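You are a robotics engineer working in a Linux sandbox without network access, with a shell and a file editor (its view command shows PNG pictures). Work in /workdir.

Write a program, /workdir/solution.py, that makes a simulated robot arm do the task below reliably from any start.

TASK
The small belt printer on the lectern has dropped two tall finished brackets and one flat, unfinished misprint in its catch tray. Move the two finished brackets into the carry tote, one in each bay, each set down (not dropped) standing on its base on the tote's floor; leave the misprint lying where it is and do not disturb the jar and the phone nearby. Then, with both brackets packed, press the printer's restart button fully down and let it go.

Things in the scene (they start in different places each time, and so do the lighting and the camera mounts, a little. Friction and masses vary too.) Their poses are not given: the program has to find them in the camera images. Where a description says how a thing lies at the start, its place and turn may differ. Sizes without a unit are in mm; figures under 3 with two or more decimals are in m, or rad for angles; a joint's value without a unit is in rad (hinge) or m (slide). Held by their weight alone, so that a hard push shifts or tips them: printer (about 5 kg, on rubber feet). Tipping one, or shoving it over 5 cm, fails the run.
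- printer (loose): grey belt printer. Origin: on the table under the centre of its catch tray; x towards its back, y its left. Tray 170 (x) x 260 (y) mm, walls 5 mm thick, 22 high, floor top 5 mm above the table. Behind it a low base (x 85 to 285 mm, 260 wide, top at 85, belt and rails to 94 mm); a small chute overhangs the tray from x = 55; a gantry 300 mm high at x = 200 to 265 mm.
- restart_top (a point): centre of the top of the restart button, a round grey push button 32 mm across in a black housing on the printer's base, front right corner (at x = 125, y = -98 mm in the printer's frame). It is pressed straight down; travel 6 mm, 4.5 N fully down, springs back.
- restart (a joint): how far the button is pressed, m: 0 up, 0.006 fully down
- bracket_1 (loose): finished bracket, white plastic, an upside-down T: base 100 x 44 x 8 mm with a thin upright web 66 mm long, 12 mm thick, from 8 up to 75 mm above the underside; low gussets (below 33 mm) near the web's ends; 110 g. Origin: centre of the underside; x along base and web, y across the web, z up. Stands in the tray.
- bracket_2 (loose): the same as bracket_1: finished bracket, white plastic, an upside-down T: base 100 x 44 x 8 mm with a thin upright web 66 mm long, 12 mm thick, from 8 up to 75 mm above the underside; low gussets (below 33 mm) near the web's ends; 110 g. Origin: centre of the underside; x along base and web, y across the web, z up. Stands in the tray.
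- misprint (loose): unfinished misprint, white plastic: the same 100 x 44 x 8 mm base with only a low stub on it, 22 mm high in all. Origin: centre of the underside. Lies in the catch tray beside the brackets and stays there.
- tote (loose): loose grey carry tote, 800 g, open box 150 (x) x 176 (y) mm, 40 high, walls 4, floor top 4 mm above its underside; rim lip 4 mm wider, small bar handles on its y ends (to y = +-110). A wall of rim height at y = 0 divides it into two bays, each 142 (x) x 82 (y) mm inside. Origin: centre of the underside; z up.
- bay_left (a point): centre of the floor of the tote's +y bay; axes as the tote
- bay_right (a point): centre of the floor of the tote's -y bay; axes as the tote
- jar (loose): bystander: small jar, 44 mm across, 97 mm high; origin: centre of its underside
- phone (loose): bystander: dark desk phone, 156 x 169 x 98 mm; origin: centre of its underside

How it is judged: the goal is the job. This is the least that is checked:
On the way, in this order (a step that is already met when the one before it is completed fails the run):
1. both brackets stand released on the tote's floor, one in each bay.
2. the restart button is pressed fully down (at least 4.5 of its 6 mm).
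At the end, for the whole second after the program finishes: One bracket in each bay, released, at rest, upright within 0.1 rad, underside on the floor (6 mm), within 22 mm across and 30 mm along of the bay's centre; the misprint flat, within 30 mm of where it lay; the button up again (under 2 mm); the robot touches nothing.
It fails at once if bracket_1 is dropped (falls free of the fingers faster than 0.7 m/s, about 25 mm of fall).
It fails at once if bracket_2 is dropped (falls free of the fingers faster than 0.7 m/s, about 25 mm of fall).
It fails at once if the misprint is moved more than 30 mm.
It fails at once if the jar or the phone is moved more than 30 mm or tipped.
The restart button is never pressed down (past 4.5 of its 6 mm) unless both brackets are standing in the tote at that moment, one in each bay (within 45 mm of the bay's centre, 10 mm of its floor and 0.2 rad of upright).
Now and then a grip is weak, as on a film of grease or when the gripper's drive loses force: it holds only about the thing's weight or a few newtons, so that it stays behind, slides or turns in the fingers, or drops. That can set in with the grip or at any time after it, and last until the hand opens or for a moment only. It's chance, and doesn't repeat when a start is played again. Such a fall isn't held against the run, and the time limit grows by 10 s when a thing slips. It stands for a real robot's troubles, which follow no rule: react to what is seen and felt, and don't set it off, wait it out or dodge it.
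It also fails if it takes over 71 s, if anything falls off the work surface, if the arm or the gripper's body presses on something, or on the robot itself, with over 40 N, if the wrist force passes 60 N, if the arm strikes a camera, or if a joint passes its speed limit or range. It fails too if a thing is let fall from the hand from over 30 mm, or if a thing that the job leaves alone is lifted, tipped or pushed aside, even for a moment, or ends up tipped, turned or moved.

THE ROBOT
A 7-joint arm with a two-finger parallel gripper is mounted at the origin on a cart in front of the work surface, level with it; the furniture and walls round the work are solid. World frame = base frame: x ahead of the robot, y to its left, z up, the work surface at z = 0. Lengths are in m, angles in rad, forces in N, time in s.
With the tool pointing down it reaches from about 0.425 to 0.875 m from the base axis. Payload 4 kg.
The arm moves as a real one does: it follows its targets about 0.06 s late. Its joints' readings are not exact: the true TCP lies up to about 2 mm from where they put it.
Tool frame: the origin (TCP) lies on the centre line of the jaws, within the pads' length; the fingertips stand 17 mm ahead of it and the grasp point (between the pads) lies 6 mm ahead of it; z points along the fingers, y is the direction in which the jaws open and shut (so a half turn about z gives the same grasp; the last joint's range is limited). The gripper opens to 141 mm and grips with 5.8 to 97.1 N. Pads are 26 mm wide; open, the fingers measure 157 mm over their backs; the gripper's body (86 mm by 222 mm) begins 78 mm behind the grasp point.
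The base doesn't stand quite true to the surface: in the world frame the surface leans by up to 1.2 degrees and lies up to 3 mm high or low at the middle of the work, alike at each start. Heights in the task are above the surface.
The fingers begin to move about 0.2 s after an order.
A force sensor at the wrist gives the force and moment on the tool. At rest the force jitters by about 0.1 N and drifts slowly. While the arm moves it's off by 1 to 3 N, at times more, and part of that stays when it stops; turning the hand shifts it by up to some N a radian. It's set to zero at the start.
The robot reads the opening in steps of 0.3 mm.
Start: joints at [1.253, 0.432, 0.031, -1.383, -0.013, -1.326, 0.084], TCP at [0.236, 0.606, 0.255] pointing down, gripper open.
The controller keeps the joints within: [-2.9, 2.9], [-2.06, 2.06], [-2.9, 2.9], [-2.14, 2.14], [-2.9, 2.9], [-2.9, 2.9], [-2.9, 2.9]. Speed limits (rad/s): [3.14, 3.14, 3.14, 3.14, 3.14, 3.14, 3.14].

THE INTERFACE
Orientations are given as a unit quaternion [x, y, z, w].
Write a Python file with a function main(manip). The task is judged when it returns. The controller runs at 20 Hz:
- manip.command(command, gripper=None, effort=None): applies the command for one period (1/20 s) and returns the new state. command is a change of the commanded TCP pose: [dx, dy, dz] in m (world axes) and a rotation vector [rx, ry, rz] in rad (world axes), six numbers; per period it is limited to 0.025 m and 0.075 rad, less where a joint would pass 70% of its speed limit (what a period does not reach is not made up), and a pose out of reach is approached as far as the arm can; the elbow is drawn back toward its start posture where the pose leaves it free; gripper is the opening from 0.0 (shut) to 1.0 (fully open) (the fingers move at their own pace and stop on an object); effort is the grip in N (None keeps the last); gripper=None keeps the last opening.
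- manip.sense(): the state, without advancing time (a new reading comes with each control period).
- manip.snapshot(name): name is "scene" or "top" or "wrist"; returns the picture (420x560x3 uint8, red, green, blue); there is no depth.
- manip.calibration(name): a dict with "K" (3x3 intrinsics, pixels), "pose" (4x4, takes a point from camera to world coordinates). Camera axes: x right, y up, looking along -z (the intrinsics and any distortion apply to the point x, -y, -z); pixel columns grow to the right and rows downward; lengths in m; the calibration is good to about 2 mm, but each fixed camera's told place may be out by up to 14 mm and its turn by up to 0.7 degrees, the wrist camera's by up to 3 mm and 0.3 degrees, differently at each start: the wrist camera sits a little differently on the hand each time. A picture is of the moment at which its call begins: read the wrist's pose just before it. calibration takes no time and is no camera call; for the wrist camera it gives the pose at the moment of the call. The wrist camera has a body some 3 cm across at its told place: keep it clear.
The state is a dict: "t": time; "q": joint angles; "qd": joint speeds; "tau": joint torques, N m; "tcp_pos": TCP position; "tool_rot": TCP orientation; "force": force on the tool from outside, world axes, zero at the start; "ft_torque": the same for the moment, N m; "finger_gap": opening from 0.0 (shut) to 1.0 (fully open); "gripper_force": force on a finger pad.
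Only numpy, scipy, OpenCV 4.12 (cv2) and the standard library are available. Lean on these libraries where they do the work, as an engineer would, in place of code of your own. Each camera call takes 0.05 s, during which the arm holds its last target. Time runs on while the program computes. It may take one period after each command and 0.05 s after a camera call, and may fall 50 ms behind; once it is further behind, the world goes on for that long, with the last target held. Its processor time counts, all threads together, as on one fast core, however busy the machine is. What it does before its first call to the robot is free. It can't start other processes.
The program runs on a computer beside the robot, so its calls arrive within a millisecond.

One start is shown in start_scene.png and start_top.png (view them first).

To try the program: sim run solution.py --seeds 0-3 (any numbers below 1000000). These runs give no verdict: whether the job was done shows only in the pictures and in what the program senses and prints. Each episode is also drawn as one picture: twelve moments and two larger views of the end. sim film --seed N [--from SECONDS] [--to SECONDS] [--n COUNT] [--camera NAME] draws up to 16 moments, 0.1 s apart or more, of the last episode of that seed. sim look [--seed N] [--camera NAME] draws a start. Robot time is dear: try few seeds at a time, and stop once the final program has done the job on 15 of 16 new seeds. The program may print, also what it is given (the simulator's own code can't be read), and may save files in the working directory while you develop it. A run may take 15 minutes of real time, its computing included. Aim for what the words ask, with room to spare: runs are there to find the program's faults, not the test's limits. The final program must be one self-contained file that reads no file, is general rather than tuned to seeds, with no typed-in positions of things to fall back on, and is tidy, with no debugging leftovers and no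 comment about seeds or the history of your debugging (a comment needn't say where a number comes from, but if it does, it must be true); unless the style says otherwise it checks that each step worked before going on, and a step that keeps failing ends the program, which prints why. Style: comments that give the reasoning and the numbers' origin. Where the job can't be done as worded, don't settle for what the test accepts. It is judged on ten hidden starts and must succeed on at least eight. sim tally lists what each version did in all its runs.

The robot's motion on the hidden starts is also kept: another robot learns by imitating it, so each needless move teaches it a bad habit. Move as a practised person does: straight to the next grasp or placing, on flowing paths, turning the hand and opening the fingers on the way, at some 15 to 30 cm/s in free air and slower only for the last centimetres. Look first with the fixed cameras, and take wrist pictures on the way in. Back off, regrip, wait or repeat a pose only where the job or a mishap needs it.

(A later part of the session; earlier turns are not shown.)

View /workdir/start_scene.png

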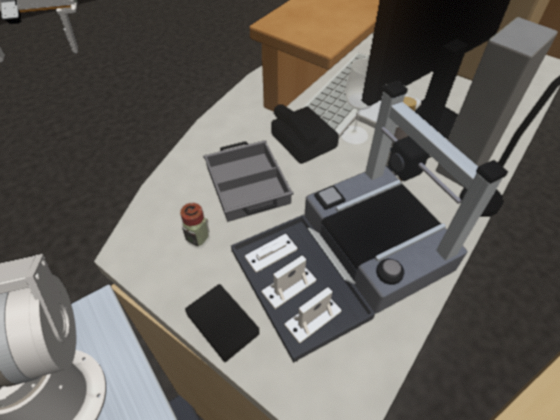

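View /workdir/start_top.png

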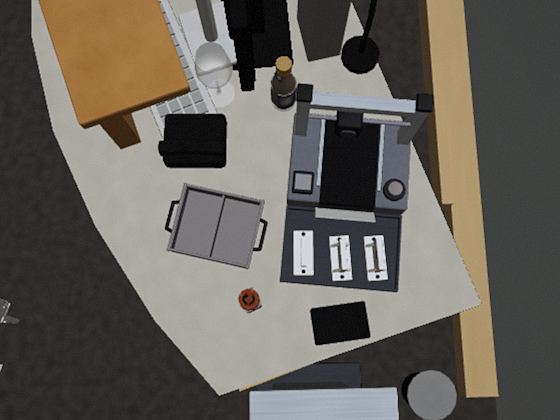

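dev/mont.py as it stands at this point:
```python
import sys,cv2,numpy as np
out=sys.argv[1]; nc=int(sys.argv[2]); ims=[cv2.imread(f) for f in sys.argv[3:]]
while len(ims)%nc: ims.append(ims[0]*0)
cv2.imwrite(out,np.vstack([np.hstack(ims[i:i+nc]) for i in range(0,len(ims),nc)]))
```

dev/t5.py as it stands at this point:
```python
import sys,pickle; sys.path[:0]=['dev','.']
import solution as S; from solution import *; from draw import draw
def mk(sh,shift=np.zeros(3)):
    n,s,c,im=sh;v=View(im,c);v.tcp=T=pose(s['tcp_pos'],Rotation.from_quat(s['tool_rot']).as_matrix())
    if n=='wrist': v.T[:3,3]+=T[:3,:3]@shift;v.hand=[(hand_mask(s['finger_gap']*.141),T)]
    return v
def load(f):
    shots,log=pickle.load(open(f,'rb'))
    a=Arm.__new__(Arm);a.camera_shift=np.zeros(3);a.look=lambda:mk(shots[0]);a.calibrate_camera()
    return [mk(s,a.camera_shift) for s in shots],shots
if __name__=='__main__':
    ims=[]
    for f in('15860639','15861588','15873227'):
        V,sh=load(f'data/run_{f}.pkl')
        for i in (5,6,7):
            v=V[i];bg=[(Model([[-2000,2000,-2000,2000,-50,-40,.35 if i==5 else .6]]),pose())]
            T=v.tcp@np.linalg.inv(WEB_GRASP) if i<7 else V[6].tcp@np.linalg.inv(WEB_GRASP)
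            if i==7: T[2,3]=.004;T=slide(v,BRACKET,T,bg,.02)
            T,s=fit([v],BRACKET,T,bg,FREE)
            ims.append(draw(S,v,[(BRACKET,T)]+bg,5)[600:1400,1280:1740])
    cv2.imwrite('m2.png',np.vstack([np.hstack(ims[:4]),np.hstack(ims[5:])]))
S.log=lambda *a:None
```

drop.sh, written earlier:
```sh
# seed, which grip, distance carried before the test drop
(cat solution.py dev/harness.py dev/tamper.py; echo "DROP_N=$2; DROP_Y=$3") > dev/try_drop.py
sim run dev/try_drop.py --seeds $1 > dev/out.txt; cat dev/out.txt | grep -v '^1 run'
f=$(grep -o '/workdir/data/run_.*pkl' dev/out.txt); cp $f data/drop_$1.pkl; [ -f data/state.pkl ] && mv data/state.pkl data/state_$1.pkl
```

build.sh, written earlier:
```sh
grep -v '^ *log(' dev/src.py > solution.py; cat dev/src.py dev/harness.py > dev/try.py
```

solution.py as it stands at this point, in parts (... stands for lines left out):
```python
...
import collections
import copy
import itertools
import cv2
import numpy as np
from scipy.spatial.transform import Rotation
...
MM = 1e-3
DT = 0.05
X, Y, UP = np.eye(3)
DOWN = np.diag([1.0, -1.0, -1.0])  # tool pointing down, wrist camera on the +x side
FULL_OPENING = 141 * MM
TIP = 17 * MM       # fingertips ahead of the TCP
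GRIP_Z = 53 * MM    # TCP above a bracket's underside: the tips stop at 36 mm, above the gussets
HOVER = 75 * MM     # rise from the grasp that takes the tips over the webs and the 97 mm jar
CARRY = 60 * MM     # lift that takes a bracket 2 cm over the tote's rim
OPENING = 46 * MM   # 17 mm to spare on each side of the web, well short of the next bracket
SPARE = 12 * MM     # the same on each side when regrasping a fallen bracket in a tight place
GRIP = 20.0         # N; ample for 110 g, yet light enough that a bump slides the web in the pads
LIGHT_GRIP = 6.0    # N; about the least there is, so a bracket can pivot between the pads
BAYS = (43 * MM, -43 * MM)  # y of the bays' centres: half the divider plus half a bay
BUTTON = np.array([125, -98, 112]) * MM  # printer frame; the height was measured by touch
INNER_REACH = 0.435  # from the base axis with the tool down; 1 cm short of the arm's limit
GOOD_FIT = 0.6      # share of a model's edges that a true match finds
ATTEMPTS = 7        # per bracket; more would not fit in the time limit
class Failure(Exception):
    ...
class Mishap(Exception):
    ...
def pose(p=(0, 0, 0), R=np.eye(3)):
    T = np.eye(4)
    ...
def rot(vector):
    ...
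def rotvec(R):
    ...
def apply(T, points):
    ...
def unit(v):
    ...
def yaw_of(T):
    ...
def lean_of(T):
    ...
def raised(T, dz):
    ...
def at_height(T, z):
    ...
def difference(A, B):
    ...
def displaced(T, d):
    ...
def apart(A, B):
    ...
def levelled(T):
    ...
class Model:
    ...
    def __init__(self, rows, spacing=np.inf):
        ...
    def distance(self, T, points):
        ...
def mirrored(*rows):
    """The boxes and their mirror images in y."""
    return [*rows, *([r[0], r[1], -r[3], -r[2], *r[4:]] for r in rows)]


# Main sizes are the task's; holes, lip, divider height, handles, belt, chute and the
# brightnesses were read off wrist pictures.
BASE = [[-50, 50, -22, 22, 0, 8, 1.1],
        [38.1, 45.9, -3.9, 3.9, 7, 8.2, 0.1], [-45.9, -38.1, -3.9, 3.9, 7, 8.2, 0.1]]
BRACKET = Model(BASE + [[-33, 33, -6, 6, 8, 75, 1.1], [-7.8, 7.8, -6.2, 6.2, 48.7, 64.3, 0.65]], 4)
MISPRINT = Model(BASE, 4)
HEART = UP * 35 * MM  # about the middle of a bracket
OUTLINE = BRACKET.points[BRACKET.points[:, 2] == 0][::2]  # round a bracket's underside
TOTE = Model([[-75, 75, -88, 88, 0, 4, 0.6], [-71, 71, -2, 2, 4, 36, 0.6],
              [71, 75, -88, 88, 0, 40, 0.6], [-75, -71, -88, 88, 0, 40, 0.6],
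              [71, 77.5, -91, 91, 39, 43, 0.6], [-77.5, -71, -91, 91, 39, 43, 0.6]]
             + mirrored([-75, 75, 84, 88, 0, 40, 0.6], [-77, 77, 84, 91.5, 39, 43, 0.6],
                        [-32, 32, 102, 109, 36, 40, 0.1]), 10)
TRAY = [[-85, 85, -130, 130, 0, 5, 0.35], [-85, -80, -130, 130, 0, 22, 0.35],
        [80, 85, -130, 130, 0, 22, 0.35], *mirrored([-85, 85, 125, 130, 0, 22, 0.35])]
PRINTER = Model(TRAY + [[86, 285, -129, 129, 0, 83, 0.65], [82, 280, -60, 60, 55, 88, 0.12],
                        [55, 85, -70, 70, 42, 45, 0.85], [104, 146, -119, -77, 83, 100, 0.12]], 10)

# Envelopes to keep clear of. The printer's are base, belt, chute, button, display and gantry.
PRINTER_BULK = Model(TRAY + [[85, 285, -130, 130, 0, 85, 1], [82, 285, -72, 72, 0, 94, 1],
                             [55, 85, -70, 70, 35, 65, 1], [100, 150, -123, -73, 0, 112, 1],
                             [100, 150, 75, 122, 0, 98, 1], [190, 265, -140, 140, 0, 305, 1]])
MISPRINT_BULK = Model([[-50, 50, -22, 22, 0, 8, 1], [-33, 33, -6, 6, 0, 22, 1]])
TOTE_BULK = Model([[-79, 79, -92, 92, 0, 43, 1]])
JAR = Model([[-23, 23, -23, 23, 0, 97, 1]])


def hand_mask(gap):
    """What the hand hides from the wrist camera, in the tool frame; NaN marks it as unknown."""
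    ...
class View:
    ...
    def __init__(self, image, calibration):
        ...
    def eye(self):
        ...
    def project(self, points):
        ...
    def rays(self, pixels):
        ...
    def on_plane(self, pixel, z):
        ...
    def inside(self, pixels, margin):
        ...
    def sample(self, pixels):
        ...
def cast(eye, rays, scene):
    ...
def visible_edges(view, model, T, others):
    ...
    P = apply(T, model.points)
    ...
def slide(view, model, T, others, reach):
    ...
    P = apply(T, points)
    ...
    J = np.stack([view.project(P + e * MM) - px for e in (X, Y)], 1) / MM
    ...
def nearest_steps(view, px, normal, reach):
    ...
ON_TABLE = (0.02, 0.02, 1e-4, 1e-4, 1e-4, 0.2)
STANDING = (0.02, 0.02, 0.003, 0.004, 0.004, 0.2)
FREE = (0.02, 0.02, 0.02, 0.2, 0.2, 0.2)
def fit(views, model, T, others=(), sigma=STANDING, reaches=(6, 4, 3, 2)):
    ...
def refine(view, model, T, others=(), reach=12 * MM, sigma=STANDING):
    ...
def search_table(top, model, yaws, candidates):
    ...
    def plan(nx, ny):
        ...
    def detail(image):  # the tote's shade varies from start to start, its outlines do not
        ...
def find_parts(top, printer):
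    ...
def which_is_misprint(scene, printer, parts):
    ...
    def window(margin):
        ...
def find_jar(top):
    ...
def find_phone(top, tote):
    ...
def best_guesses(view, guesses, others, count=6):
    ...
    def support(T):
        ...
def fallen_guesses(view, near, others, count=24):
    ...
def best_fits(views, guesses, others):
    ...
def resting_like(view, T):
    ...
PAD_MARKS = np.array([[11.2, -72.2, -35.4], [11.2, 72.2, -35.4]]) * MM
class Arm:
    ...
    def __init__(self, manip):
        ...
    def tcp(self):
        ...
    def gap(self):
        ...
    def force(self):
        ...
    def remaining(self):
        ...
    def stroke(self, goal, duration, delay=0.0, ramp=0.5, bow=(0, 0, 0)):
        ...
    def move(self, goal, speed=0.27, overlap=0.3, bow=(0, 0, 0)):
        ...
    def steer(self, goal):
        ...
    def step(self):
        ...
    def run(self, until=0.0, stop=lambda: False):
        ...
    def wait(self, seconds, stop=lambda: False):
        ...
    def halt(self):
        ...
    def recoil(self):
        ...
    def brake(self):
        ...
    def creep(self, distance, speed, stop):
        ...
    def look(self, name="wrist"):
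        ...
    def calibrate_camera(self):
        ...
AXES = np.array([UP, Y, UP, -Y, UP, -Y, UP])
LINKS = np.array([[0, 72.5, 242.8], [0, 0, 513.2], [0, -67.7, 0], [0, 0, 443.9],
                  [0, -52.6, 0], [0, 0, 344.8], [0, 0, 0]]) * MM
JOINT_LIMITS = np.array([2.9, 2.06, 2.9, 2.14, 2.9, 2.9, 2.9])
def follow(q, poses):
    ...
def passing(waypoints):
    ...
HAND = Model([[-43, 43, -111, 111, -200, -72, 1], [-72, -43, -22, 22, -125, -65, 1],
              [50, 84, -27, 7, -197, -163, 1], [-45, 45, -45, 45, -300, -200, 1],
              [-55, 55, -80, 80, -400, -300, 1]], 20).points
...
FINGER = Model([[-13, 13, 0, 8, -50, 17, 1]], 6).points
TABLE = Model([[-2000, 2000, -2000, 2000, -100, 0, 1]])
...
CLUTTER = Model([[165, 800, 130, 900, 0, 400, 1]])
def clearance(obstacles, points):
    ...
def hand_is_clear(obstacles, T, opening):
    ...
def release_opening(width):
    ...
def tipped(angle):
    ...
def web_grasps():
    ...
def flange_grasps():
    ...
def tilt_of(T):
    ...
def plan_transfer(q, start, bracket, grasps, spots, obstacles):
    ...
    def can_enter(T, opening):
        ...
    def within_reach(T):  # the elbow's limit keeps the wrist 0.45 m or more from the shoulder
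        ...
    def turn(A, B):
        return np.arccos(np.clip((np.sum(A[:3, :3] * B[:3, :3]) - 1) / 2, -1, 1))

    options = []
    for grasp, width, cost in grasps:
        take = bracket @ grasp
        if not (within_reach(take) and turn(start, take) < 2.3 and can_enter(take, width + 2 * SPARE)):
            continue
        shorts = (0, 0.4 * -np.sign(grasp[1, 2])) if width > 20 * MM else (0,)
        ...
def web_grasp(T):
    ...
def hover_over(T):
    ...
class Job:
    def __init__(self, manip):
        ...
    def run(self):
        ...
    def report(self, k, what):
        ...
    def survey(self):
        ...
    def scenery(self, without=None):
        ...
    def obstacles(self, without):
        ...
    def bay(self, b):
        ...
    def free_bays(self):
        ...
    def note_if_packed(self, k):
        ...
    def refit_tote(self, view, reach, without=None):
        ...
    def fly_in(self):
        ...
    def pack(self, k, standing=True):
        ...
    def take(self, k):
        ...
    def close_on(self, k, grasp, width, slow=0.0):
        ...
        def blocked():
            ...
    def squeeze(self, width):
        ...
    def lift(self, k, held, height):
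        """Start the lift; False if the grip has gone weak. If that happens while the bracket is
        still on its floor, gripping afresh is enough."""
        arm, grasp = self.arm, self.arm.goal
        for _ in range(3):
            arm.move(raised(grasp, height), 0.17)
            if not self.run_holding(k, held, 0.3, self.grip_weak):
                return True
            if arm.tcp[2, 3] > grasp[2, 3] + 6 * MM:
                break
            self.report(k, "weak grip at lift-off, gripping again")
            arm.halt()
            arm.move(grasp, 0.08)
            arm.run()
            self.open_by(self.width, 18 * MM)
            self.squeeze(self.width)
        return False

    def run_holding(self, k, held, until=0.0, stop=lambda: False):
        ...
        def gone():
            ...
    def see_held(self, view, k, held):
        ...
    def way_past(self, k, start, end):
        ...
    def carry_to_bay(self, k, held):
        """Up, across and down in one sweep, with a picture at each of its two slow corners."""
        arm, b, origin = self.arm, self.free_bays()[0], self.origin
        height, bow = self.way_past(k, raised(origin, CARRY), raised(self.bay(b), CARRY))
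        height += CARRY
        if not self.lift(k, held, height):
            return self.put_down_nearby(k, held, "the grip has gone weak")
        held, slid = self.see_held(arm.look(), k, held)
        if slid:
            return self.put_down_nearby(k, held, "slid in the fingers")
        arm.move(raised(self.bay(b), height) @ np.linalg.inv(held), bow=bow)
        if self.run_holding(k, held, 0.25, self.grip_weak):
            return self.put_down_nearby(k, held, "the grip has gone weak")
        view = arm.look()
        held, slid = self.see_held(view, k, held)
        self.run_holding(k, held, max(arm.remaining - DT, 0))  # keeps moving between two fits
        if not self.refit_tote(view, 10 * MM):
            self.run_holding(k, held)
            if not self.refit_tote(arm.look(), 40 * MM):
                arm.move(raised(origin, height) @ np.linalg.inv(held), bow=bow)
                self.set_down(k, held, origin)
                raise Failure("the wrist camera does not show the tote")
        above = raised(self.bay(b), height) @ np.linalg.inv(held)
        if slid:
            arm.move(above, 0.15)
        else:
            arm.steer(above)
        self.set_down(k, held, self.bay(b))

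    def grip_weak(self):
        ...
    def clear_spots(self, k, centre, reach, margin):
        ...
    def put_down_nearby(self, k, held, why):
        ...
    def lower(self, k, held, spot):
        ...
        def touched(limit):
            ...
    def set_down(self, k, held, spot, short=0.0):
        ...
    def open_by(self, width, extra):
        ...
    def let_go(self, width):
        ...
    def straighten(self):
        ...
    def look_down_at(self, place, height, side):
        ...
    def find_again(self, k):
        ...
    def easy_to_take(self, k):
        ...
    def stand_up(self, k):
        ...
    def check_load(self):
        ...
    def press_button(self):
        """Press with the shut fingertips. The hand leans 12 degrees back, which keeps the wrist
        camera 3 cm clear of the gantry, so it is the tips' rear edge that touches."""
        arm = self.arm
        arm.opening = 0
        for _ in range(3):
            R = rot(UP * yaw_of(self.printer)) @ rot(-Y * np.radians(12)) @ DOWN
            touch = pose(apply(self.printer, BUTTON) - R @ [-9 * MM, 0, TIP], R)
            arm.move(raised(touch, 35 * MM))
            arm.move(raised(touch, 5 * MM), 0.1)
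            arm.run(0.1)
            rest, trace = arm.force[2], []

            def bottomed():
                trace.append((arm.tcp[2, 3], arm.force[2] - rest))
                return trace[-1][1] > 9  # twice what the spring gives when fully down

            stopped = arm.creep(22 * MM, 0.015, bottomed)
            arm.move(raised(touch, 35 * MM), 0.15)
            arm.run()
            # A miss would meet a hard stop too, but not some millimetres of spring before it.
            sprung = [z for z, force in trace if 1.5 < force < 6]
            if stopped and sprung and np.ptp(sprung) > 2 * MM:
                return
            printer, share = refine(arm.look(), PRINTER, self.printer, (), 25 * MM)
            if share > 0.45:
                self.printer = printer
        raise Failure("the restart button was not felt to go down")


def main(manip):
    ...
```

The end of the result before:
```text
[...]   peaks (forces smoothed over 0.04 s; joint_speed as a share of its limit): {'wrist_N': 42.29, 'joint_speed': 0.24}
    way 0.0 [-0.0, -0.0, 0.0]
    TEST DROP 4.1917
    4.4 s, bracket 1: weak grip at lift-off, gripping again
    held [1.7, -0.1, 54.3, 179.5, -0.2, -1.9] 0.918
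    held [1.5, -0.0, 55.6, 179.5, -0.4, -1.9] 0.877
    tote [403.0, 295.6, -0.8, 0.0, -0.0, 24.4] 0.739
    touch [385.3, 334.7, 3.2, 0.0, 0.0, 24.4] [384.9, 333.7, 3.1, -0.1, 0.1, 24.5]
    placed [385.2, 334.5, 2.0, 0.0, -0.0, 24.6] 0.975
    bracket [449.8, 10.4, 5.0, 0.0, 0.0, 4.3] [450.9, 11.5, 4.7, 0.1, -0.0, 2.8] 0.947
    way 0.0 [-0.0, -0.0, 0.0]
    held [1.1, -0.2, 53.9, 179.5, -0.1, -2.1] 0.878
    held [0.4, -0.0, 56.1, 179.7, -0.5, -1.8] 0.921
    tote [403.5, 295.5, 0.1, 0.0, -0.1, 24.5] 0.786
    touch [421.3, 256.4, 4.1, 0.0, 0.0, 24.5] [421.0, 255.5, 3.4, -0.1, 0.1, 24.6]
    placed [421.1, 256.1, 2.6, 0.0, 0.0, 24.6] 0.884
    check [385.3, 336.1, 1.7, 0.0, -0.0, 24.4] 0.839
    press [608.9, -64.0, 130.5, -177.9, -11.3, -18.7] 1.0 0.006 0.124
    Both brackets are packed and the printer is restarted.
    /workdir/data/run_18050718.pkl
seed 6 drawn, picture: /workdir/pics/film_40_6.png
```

```bash
cd /workdir; python3 - <<'E'
s=open('dev/src.py').read()
a="""            arm.move(grasp, 0.08)
            arm.run()
"""
assert a in s
s=s.replace(a,"""            arm.move(grasp, 0.05)
            rest = arm.force[2]
            if arm.run(stop=lambda: arm.force[2] - rest > 6):  # it has slid and holds again
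                arm.recoil()
""")
a="""            self.open_by(self.width, 18 * MM)
"""
s=s.replace(a,a+"""            if apart(arm.goal, grasp)[0] > MM:
                arm.move(grasp, 0.05)
                arm.run()
""")
open('dev/src.py','w').write(s)
E
bash dev/build.sh; cp dev/src.py dev/src_keep.py
sed -i 's/shorts = (0, 0.4 \* -np.sign(grasp\[1, 2\]))/shorts = (0.4 * -np.sign(grasp[1, 2]),)/' dev/src.py; bash dev/drop.sh 2 1 0.03 | sed -n '1,2p;9,$p' | cut -c1-170; cp dev/src_keep.py dev/src.py; bash dev/drop.sh 6 1 -0.01 | sed -n '1,2p;8,13p'| cut -c1-170
```

```text
seed 2: ran (36.98 s, 2.27 s of it while the program computed)
  peaks (forces smoothed over 0.04 s; joint_speed as a share of its limit): {'wrist_N': 15.56, 'joint_speed': 0.43}
    held [0.7, -0.2, 53.4, 179.7, 0.4, -2.1] 0.922
    TEST DROP 5.4667
    5.7 s, bracket 1: the grip has gone weak
    nearby [489.2, 182.0, 65.2, -0.0, -0.0, -12.9] [489.2, 182.0, -0.0, 0.0, 0.0, -12.9]
    6.0 s, bracket 1: slipped out of the fingers
    quick [480.6, 175.7, 5.0, 0.0, 0.0, -12.1] 0.167
    tote [487.0, 311.7, 1.7, 0.0, -0.0, -13.7] 0.922
    fallen [0.493, 0.16, 0.025] [-0.21, -0.973, 0.1] 0.748 0.002
    plan [0.0, 3.8, 45.4, 83.7, 83.7, -58.6] 0.066 [476.8, 269.9, 5.7, 0.0, 0.0, -13.7] 0.4 0.15 0.251 0.822
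    held [40.3, 0.4, 23.7, -82.1, -85.0, 58.2] 0.641
    touch [476.4, 268.2, 14.3, 22.8, -2.7, -13.5] [476.1, 266.8, 14.2, 22.6, -2.8, -13.4]
    placed [476.3, 268.5, 4.5, 0.0, -0.0, -13.4] 0.776
    bracket [484.9, -37.5, 5.0, 0.0, 0.0, 7.5] [485.8, -37.0, 5.7, 0.0, -0.0, 6.1] 0.893
    way 0.04 [-0.0, 0.0, 0.0]
    held [0.6, -0.1, 54.0, 179.6, 0.4, -2.2] 0.905
    held [-0.2, -0.1, 59.0, -179.8, 0.1, 2.6] 0.905
    tote [485.4, 313.3, 0.7, 0.0, -0.0, -13.8] 0.928
    touch [495.7, 355.1, 4.7, 0.0, 0.0, -13.8] [495.0, 354.5, 4.8, -0.0, 0.2, -13.7]
    placed [494.5, 355.2, 2.9, -0.0, -0.0, -13.9] 0.968
    check [475.8, 270.6, 5.0, 0.0, -0.1, -12.8] 0.873
    press [628.6, -139.3, 130.5, 178.8, -2.3, 18.8] 1.0 0.005 0.125
    Both brackets are packed and the printer is restarted.
    /workdir/data/run_18120347.pkl
seed 2 drawn, picture: /workdir/pics/film_41_2.png
seed 6: ran (21.97 s, 0.28 s of it while the program computed)
  peaks (forces smoothed over 0.04 s; joint_speed as a share of its limit): {'wrist_N': 26.23, 'joint_speed': 0.24}
    way 0.0 [-0.0, -0.0, 0.0]
    TEST DROP 4.225
    4.5 s, bracket 1: weak grip at lift-off, gripping again
    held [1.8, -0.1, 54.3, 179.5, -0.2, -1.9] 0.904
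    held [1.5, -0.0, 55.6, 179.6, -0.3, -1.8] 0.877
    tote [403.0, 295.6, -0.8, 0.0, -0.0, 24.4] 0.754
```

```bash
cd /workdir; bash dev/build.sh; grep -n "log(\|seed\|pickle" solution.py; awk 'length>112' solution.py; wc -l solution.py; for s in 40 48 63; do sim run solution.py --seeds $s; done; python3 dev/mont.py m.png 3 $(ls -t pics/film_*_40.png pics/film_*_48.png pics/film_*_63.png)
```

View /workdir/m.png

```text
327:        image = np.float32(np.log(image / image.max() + 0.3))
    black = cv2.morphologyEx(np.uint8(top.grey < 0.3 * np.percentile(top.grey, 80)), cv2.MORPH_OPEN, np.ones((21, 21)))
    unexplained = (cv2.morphologyEx(known, cv2.MORPH_GRADIENT, np.ones((3, 3))) < 0.05) & (known > 0) & (known < 1.05)
                effort = tilt_of(take) ** 2 + tilt_of(leave) ** 2 + 0.3 * (turn(start, take) + turn(take, leave))
            guesses += [slide(first, BRACKET, P, others, 15 * MM) for T in guesses[:2] for P in resting_like(first, T)]
1290 solution.py
seed 40: ran (21.45 s, 0.3 s of it while the program computed)
  peaks (forces smoothed over 0.04 s; joint_speed as a share of its limit): {'wrist_N': 16.04, 'joint_speed': 0.19}
  printed:
    Both brackets are packed and the printer is restarted.
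seed 40 drawn, picture: /workdir/pics/film_43_40.png
1 run
seed 48: ran (20.48 s, 0.23 s of it while the program computed)
  peaks (forces smoothed over 0.04 s; joint_speed as a share of its limit): {'wrist_N': 21.98, 'joint_speed': 0.27}
  printed:
    Both brackets are packed and the printer is restarted.
seed 48 drawn, picture: /workdir/pics/film_44_48.png
1 run
seed 63: ran (23.47 s, 0.37 s of it while the program computed)
  peaks (forces smoothed over 0.04 s; joint_speed as a share of its limit): {'wrist_N': 14.15, 'joint_speed': 0.19}
  printed:
    Both brackets are packed and the printer is restarted.
seed 63 drawn, picture: /workdir/pics/film_45_63.png
1 run
```

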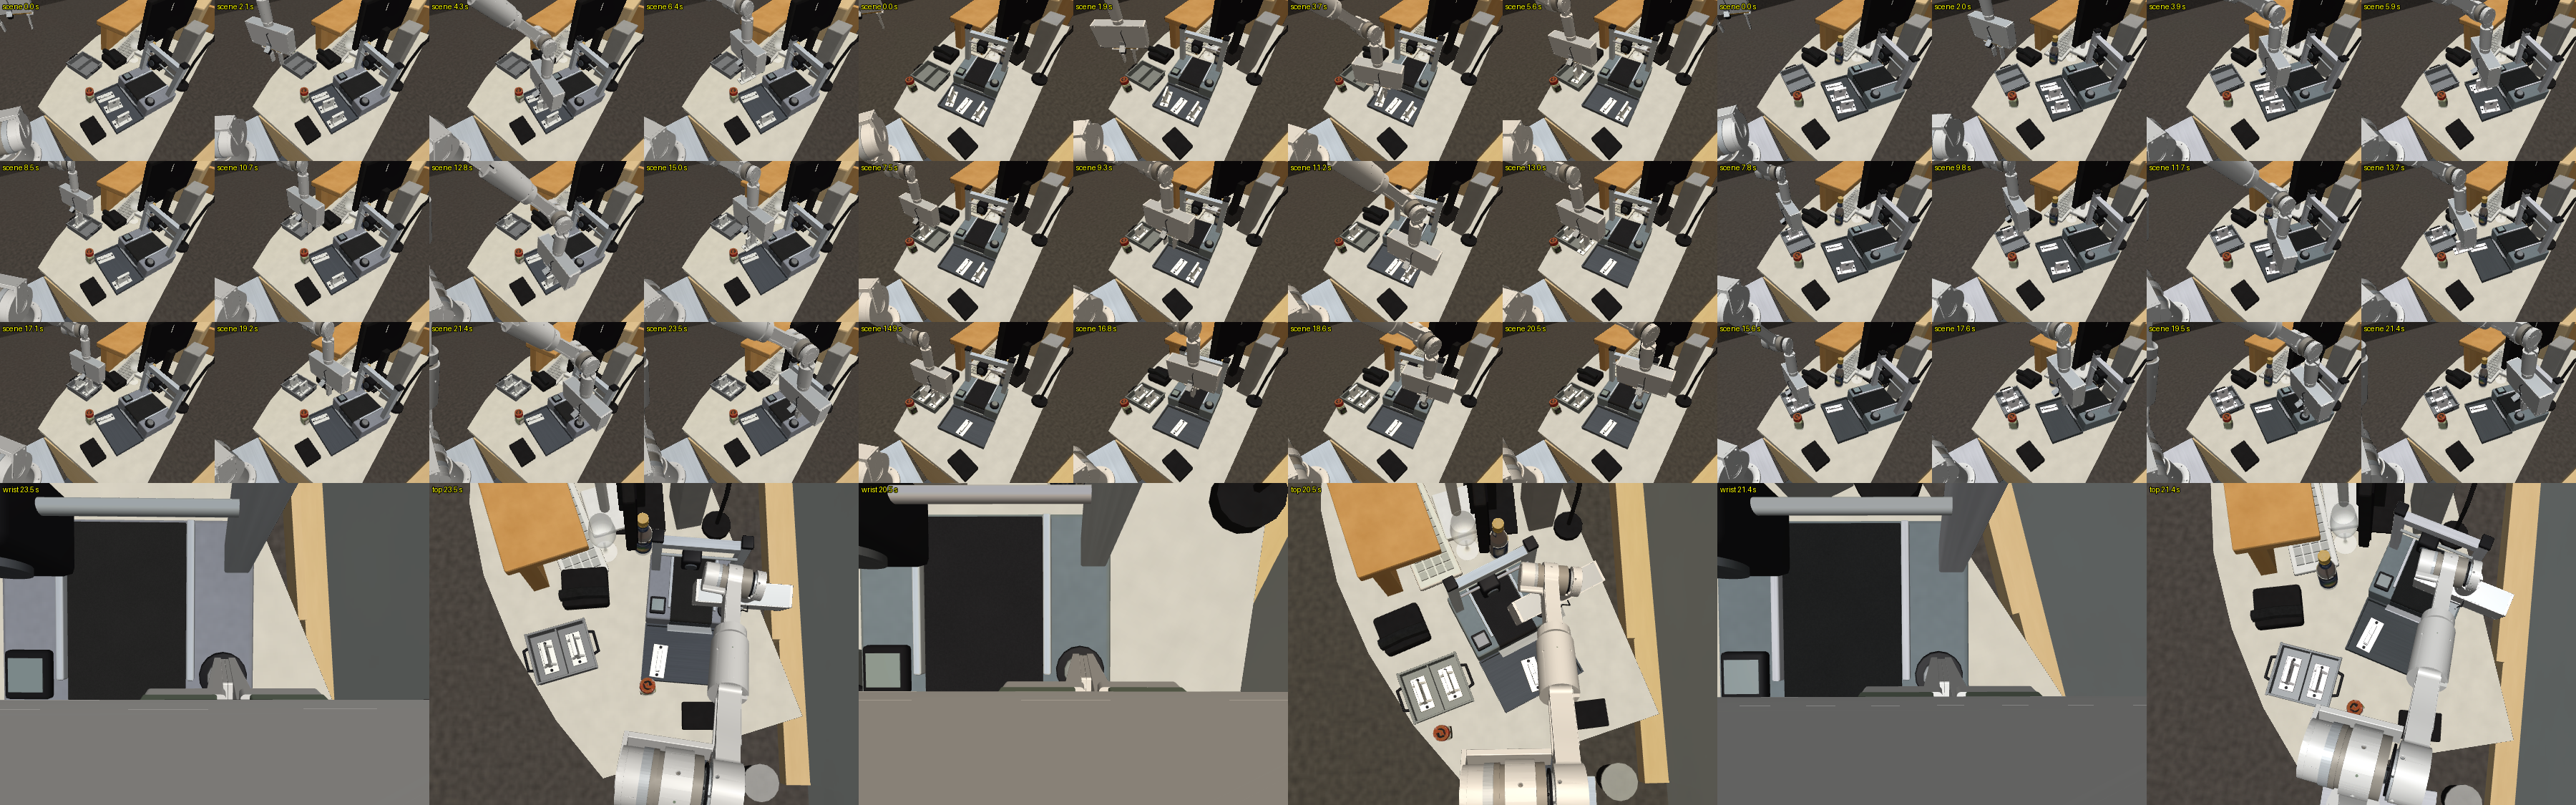

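```bash
cd /workdir; grep -c . solution.py; grep "^ *def \|^class " solution.py | sort | uniq -d; cat > dev/t14.py <<'E'
from t5 import *
import glob
d=pickle.load(open('data/cap0.pkl','rb'));out=[]
items=[(str(k),)+tuple(pickle.load(open(f'data/cap{k}.pkl','rb'))[n] for n in('top','top_c')) for k in range(12)]+[(f[10:-4],cv2.imread(f)[...,::-1].copy(),d['top_c']) for f in sorted(glob.glob('looks/top*'))]
G=Model([[200,265,-135,135,0,300,1]])
for n,im,c in items:
    top=View(im,c);J=Job.__new__(Job);J.packed={}
    J.printer,_=search_table(top,PRINTER,np.radians(np.arange(-45,46,6)),2);J.tote,_=search_table(top,TOTE,np.radians(np.arange(-90,90,7.5)),4)
    parts=find_parts(top,J.printer);J.misprint=parts.pop(0);J.brackets=sorted(map(levelled,parts),key=lambda T:apart(T,J.tote)[0]);J.jar=find_jar(top)
    far,near=[J.bay(b) for b in J.free_bays()]
    R=rot(UP*yaw_of(J.printer))@rot(-Y*np.radians(12))@DOWN;touch=pose(apply(J.printer,BUTTON)-R@[-9*MM,0,TIP],R)
    cl=lambda w:round(1e3*min(G.distance(J.printer,apply(T,HAND)).min() for T in passing(w)))
    ways=[J.way_past(k,raised(J.brackets[k],CARRY),raised(b,CARRY)) for k,b in enumerate((far,near))]
    s=d['s'];start=pose(s['tcp_pos'],Rotation.from_quat(s['tool_rot']).as_matrix())
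    out.append((cl([hover_over(near),raised(touch,.035)]),cl([hover_over(J.brackets[0]),hover_over(far),hover_over(J.brackets[1]),hover_over(near)]),cl([start,hover_over(J.brackets[0])]),n,[(h,round(np.linalg.norm(b)*1e3)) for h,b in ways]))
for o in sorted(out)[:10]: print(o)
print(min(o[1] for o in out),min(o[2] for o in out));import collections;print(collections.Counter(w for o in out for w in o[4]))
E
python3 dev/t14.py
```

```text
1089
    def __init__(self, manip):
(14, 34, 140, '9', [(0.06, 0), (0.06, 0)])
(16, 38, 137, '65', [(0.04, 0), (0.06, 0)])
(32, 42, 127, '26', [(0, 0), (0.04, 36)])
(33, 74, 139, '71', [(0, 0), (0.04, 12)])
(36, 69, 139, '52', [(0, 24), (0.04, 24)])
(36, 77, 140, '50', [(0, 0), (0.04, 12)])
(39, 72, 115, '48', [(0, 0), (0.04, 24)])
(41, 84, 132, '56', [(0, 0), (0.04, 0)])
(42, 80, 127, '21', [(0, 0), (0.04, 0)])
(43, 69, 143, '55', [(0, 0), (0.04, 0)])
34 115
Counter({(0.04, 0): 52, (0, 0): 47, (0.06, 0): 12, (0, 12): 8, (0.04, 12): 6, (0.04, 24): 5, (0, 24): 4, (0.04, 36): 3, (0.02, 0): 3, (0, 36): 2, (0.02, 24): 2})
```

```bash
cd /workdir; python3 - <<'E'
s=open('dev/src.py').read()
def R(a,b):
    global s
    assert s.count(a)==1,(a,s.count(a)); s=s.replace(a,b)
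R("""            arm.move(raised(touch, 35 * MM))
""","""            # From a tote that stands far back, swing out to pass the gantry's post by 3 cm.
            above = raised(touch, 35 * MM)
            swept = np.vstack([apply(T, HAND) for T in passing([arm.goal, above])])
            lacking = max(30 * MM - GANTRY.distance(self.printer, swept).min(), 0)
            arm.move(above, bow=-1.5 * lacking * self.printer[:3, 0])
""")
R("arm.move(raised(touch, 35 * MM), 0.15)","arm.move(above, 0.15)")
R("MISPRINT_BULK = ","GANTRY = Model([[200, 265, -135, 135, 0, 300, 1]])\nMISPRINT_BULK = ")
R("""    black = cv2.morphologyEx(np.uint8(top.grey < 0.3 * np.percentile(top.grey, 80)), cv2.MORPH_OPEN, np.ones((21, 21)))
""","""    black = np.uint8(top.grey < 0.3 * np.percentile(top.grey, 80))
    black = cv2.morphologyEx(black, cv2.MORPH_OPEN, np.ones((21, 21)))
""")
R("""    unexplained = (cv2.morphologyEx(known, cv2.MORPH_GRADIENT, np.ones((3, 3))) < 0.05) & (known > 0) & (known < 1.05)
""","""    # Edges on the hand, on the other white parts or along known things' outlines count for less.
    plain = cv2.morphologyEx(known, cv2.MORPH_GRADIENT, np.ones((3, 3))) < 0.05
    unexplained = plain & (known > 0) & (known < 1.05)
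""")
R("""                effort = tilt_of(take) ** 2 + tilt_of(leave) ** 2 + 0.3 * (turn(start, take) + turn(take, leave))
""","""                effort = tilt_of(take) ** 2 + tilt_of(leave) ** 2
                effort += 0.3 * (turn(start, take) + turn(take, leave))
""")
R("others, 15 * MM) for T in guesses[:2] for P","others, 15 * MM)\n                        for T in guesses[:2] for P")
open('dev/src.py','w').write(s)
E
bash dev/build.sh; md5sum solution.py; sim run solution.py --seeds 9 | grep -v drawn; sim run solution.py --seeds 1000-1003 | grep -v drawn;  sim run solution.py --seeds 1004-1007 | grep -v drawn
```

```text
c3e22e89d4e77bedcef327aa65f022b8  solution.py
seed 9: ran (23.51 s, 0.36 s of it while the program computed)
  peaks (forces smoothed over 0.04 s; joint_speed as a share of its limit): {'wrist_N': 14.32, 'joint_speed': 0.23}
  printed:
    Both brackets are packed and the printer is restarted.
1 run
seed 1000: ran (19.4 s, 0.25 s of it while the program computed)
  peaks (forces smoothed over 0.04 s; joint_speed as a share of its limit): {'wrist_N': 22.09, 'joint_speed': 0.25}
  printed:
    Both brackets are packed and the printer is restarted.
seed 1001: ran (22.28 s, 0.28 s of it while the program computed)
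  peaks (forces smoothed over 0.04 s; joint_speed as a share of its limit): {'wrist_N': 20.45, 'joint_speed': 0.22}
  printed:
    Both brackets are packed and the printer is restarted.
seed 1002: ran (23.2 s, 0.3 s of it while the program computed)
  peaks (forces smoothed over 0.04 s; joint_speed as a share of its limit): {'wrist_N': 17.61, 'joint_speed': 0.25}
  printed:
    Both brackets are packed and the printer is restarted.
seed 1003: ran (21.19 s, 0.29 s of it while the program computed)
  peaks (forces smoothed over 0.04 s; joint_speed as a share of its limit): {'wrist_N': 17.54, 'joint_speed': 0.21}
  printed:
    Both brackets are packed and the printer is restarted.
4 run
seed 1004: ran (23.11 s, 0.16 s of it while the program computed)
  peaks (forces smoothed over 0.04 s; joint_speed as a share of its limit): {'wrist_N': 14.48, 'joint_speed': 0.24}
  printed:
    Both brackets are packed and the printer is restarted.
seed 1005: ran (22.94 s, 0.44 s of it while the program computed)
  peaks (forces smoothed over 0.04 s; joint_speed as a share of its limit): {'wrist_N': 19.63, 'joint_speed': 0.24}
  printed:
    Both brackets are packed and the printer is restarted.
seed 1006: ran (22.77 s, 0.33 s of it while the program computed)
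  peaks (forces smoothed over 0.04 s; joint_speed as a share of its limit): {'wrist_N': 15.89, 'joint_speed': 0.19}
  printed:
    Both brackets are packed and the printer is restarted.
seed 1007: ran (21.22 s, 0.33 s of it while the program computed)
  peaks (forces smoothed over 0.04 s; joint_speed as a share of its limit): {'wrist_N': 20.1, 'joint_speed': 0.2}
  printed:
    Both brackets are packed and the printer is restarted.
4 run
```

```bash
cd /workdir; sim run solution.py --seeds 1008-1011 | grep -v "drawn\|printed";  sim run solution.py --seeds 1012-1015 | grep -v "drawn\|printed"
python3 - <<'E'
import cv2,numpy as np,glob,subprocess
for half in (0,1):
    ims=[]
    for s in range(1000+8*half,1008+8*half):
        f=cv2.imread(glob.glob(f'pics/film_*_{s}.png')[0])
        a=cv2.resize(f[40:215,50:290],None,fx=2,fy=2,interpolation=cv2.INTER_CUBIC);b=cv2.resize(f[490:665,950:1190],None,fx=2,fy=2,interpolation=cv2.INTER_CUBIC)
        t=cv2.resize(f[825:1035,740:1060],(533,350),interpolation=cv2.INTER_CUBIC)
        im=np.hstack([cv2.absdiff(a,b)[:,:400]*2,t[:,:500]]);cv2.putText(im,str(s),(5,25),0,.8,(0,255,255),2);ims.append(im)
    cv2.imwrite(['m.png','m2.png'][half],np.vstack([np.hstack(ims[i:i+2]) for i in range(0,8,2)]))
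E
sim tally | tail -8
```

View /workdir/m.png

View /workdir/m2.png

```text
seed 1008: ran (21.28 s, 0.28 s of it while the program computed)
  peaks (forces smoothed over 0.04 s; joint_speed as a share of its limit): {'wrist_N': 20.69, 'joint_speed': 0.24}
    Both brackets are packed and the printer is restarted.
seed 1009: ran (20.33 s, 0.23 s of it while the program computed)
  peaks (forces smoothed over 0.04 s; joint_speed as a share of its limit): {'wrist_N': 19.23, 'joint_speed': 0.23}
    5.7 s, bracket 1: the grip has gone weak
    Both brackets are packed and the printer is restarted.
seed 1010: ran (24.28 s, 0.18 s of it while the program computed)
  peaks (forces smoothed over 0.04 s; joint_speed as a share of its limit): {'wrist_N': 18.4, 'joint_speed': 0.22}
    11.9 s, bracket 2: the grip has gone weak
    Both brackets are packed and the printer is restarted.
seed 1011: ran (21.0 s, 0.3 s of it while the program computed)
  peaks (forces smoothed over 0.04 s; joint_speed as a share of its limit): {'wrist_N': 17.36, 'joint_speed': 0.16}
    Both brackets are packed and the printer is restarted.
4 run
seed 1012: ran (21.57 s, 0.32 s of it while the program computed)
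  peaks (forces smoothed over 0.04 s; joint_speed as a share of its limit): {'wrist_N': 19.44, 'joint_speed': 0.33}
    4.5 s, bracket 1: weak grip at lift-off, gripping again
    Both brackets are packed and the printer is restarted.
seed 1013: ran (22.14 s, 0.29 s of it while the program computed)
  peaks (forces smoothed over 0.04 s; joint_speed as a share of its limit): {'wrist_N': 14.26, 'joint_speed': 0.23}
    Both brackets are packed and the printer is restarted.
seed 1014: ran (22.4 s, 0.15 s of it while the program computed)
  peaks (forces smoothed over 0.04 s; joint_speed as a share of its limit): {'wrist_N': 16.04, 'joint_speed': 0.22}
    Both brackets are packed and the printer is restarted.
seed 1015: ran (20.87 s, 0.32 s of it while the program computed)
  peaks (forces smoothed over 0.04 s; joint_speed as a share of its limit): {'wrist_N': 27.72, 'joint_speed': 0.28}
    Both brackets are packed and the printer is restarted.
4 run
version 21, dev/try_drop.py: 1 runs, on seeds 10; peak wrist force 17 N, highest fall 36 mm, largest shift of a thing to be left alone 0 mm
version 22, dev/try_drop.py: 1 runs, on seeds 1; peak wrist force 17 N, highest fall 49 mm, largest shift of a thing to be left alone 0 mm
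version 23, dev/try_drop.py: 1 runs, on seeds 7; peak wrist force 16 N, highest fall 41 mm, largest shift of a thing to be left alone 0 mm
version 24, dev/try_drop.py: 1 runs, on seeds 6; peak wrist force 42 N, highest fall 0 mm, largest shift of a thing to be left alone 0 mm
version 25, dev/try_drop.py: 1 runs, on seeds 2; peak wrist force 16 N, highest fall 41 mm, largest shift of a thing to be left alone 0 mm
version 26, dev/try_drop.py: 1 runs, on seeds 6; peak wrist force 26 N, highest fall 0 mm, largest shift of a thing to be left alone 0 mm
version 27, solution.py: 3 runs, on seeds 40,48,63; peak wrist force 22 N, highest fall 0 mm, largest shift of a thing to be left alone 0 mm
version 28, solution.py as it stands: 17 runs, on seeds 9,1000-1015; peak wrist force 28 N, highest fall 0 mm, largest shift of a thing to be left alone 0 mm
```

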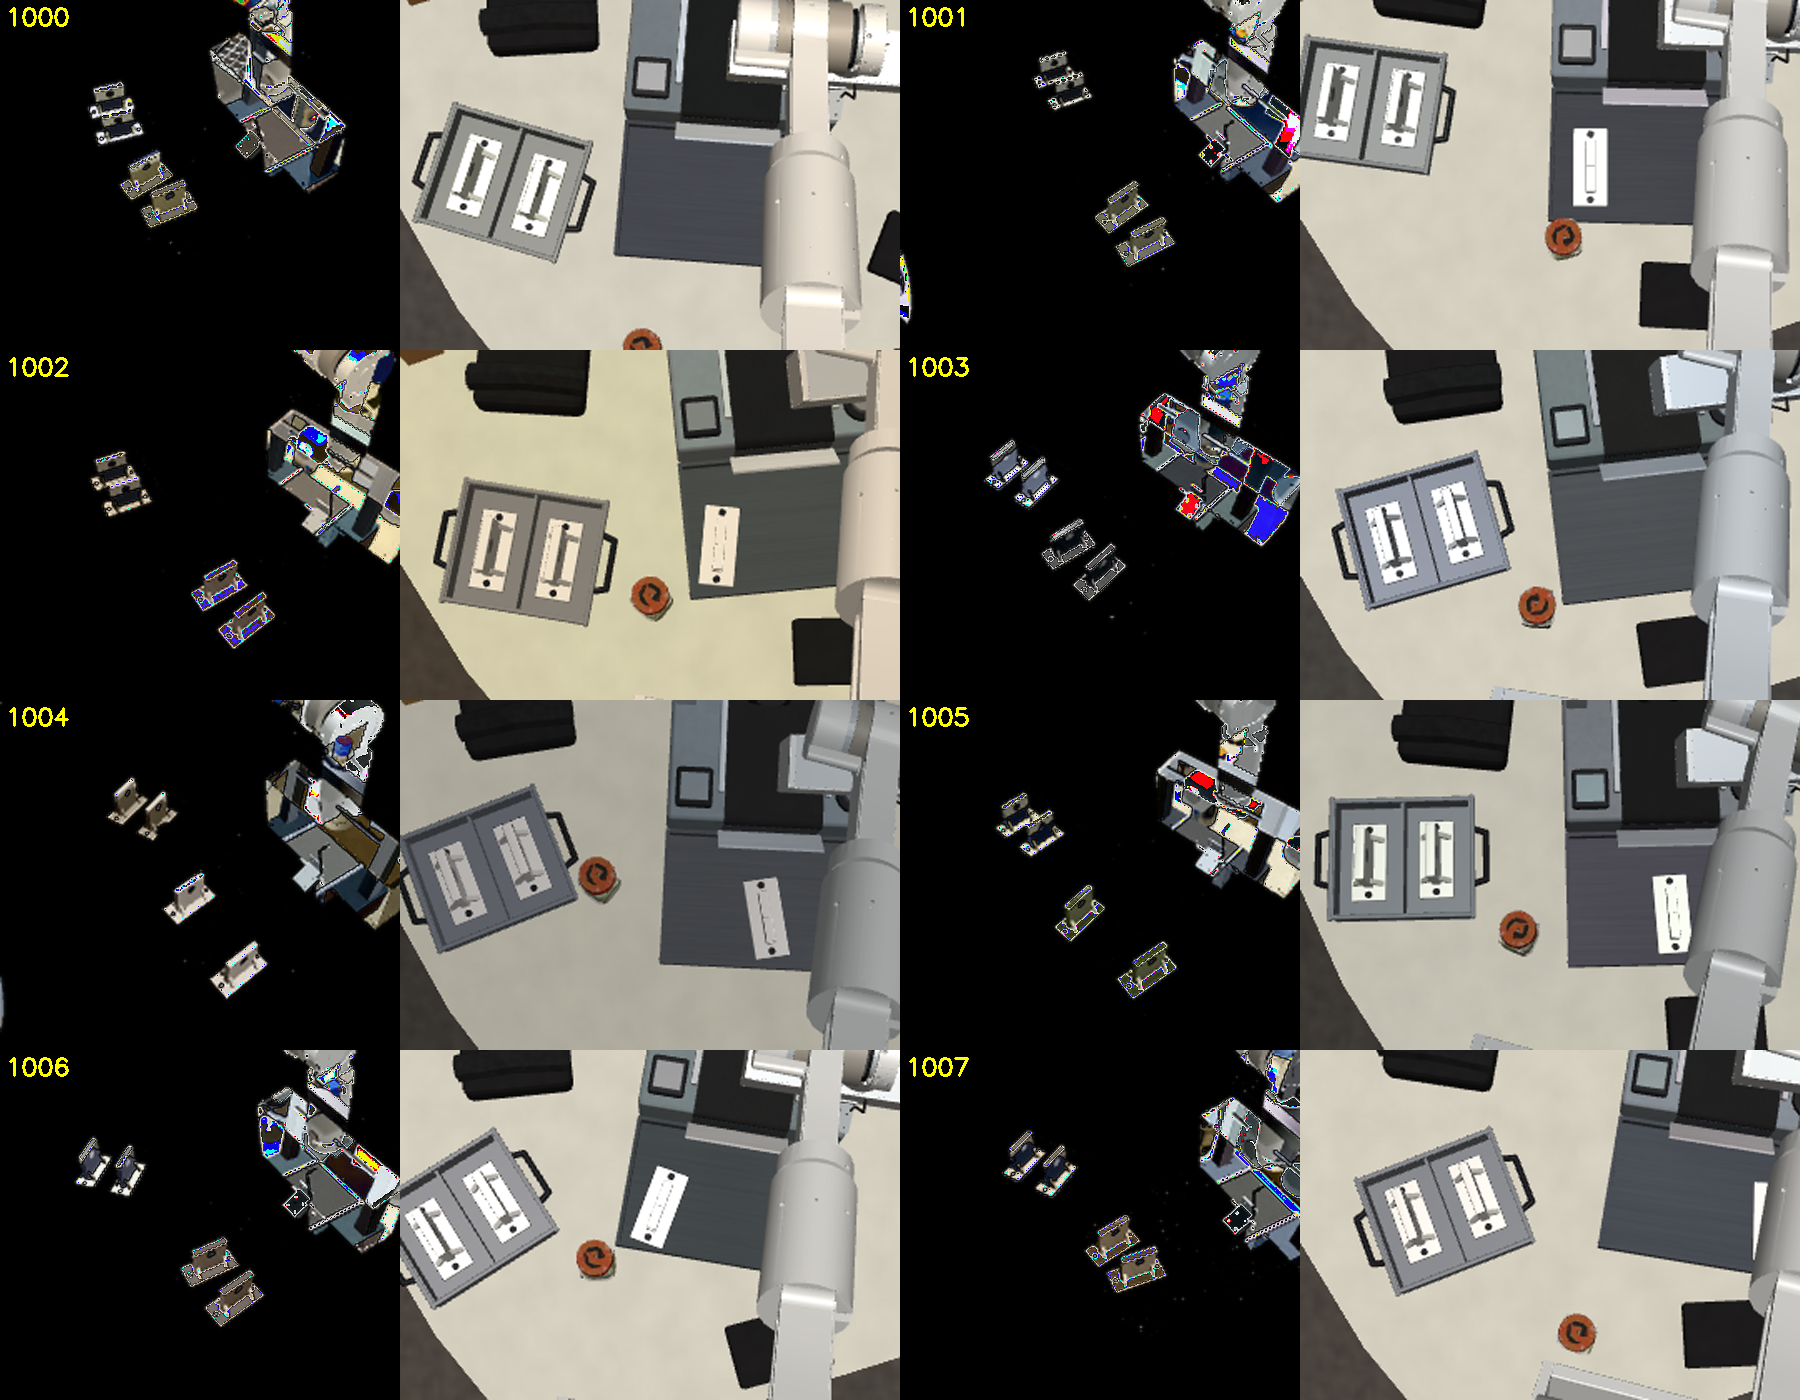

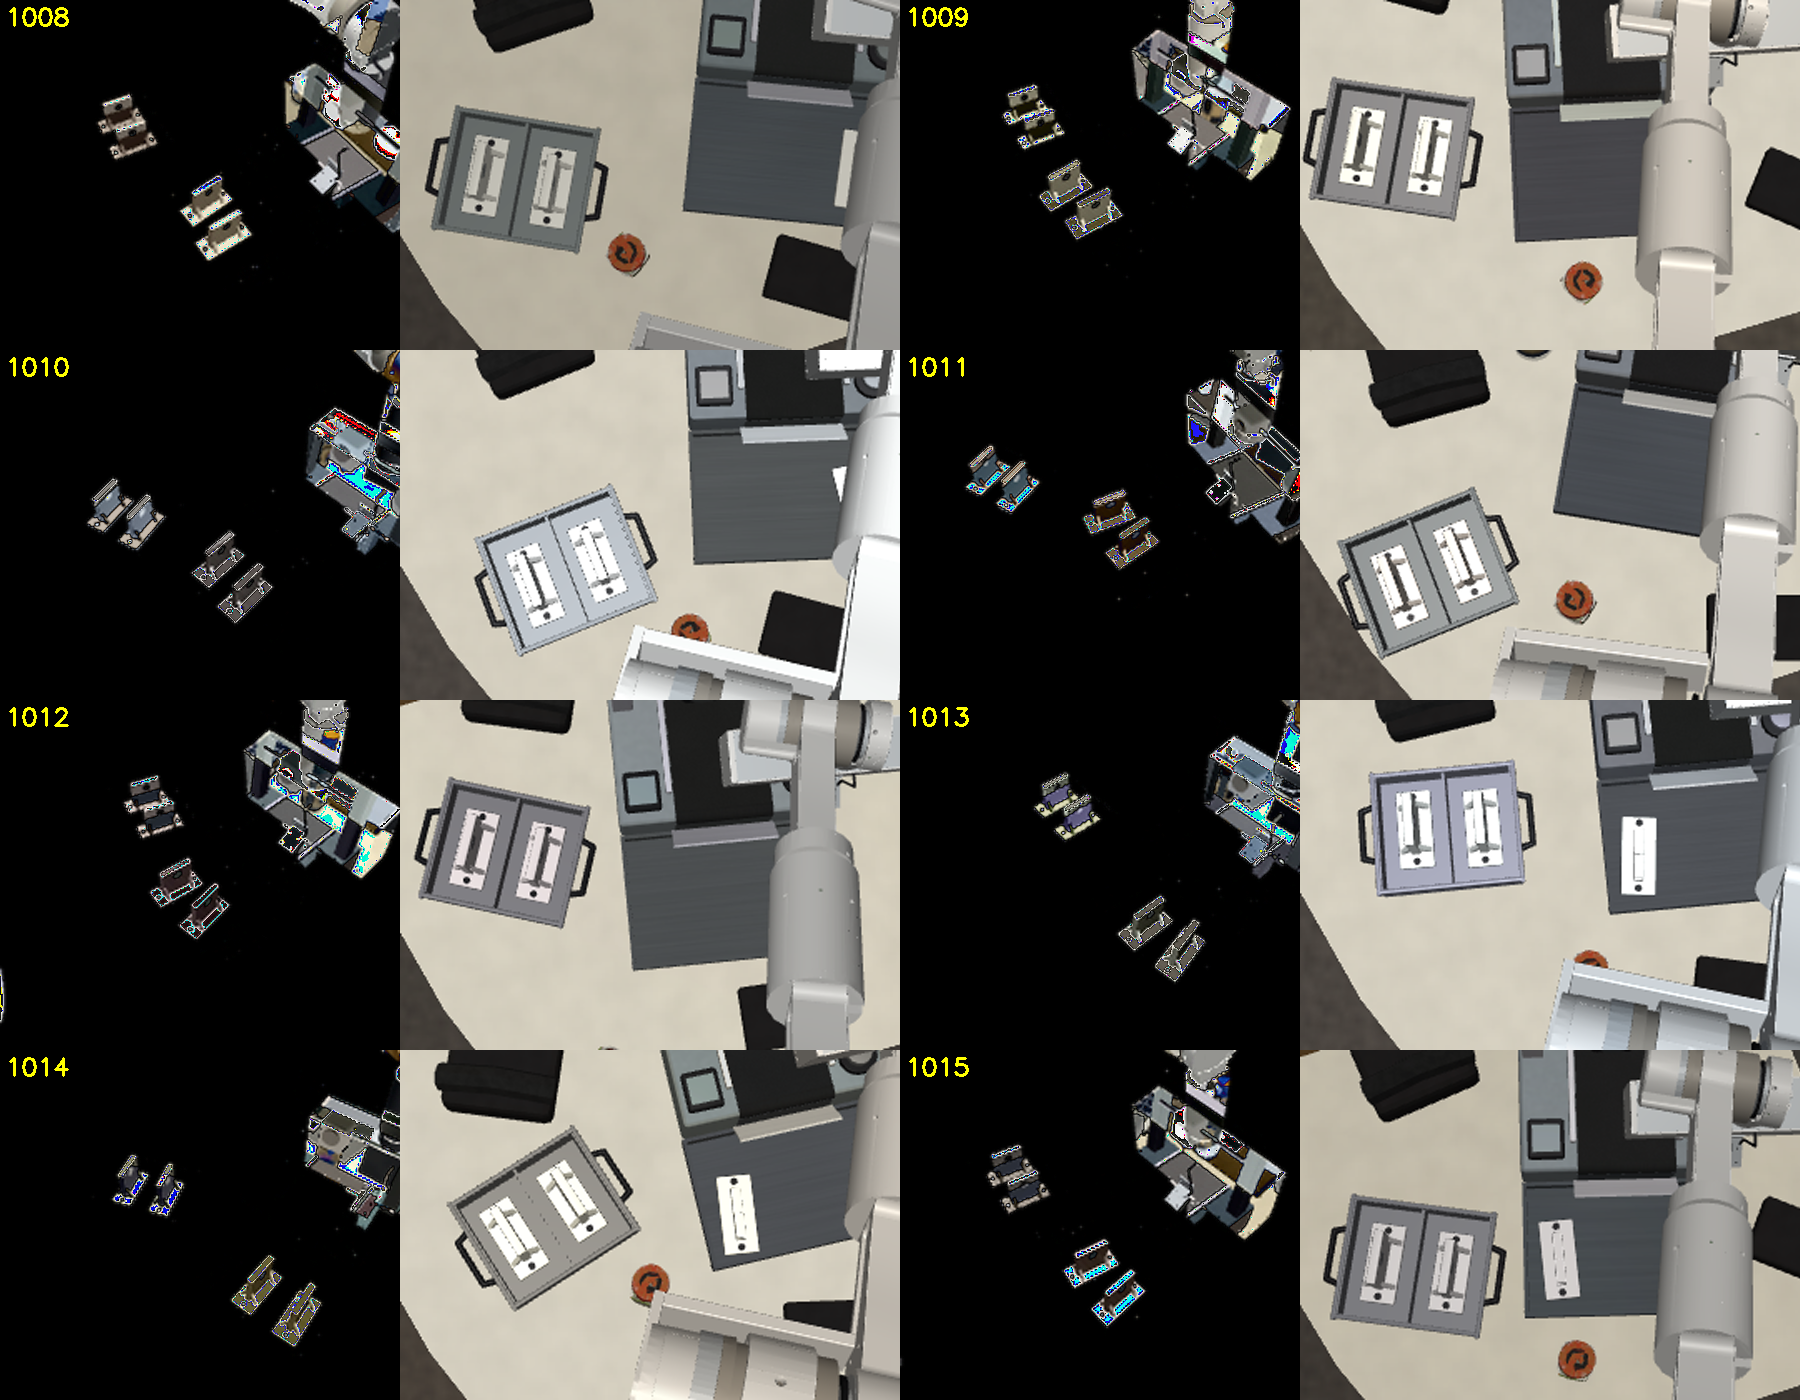

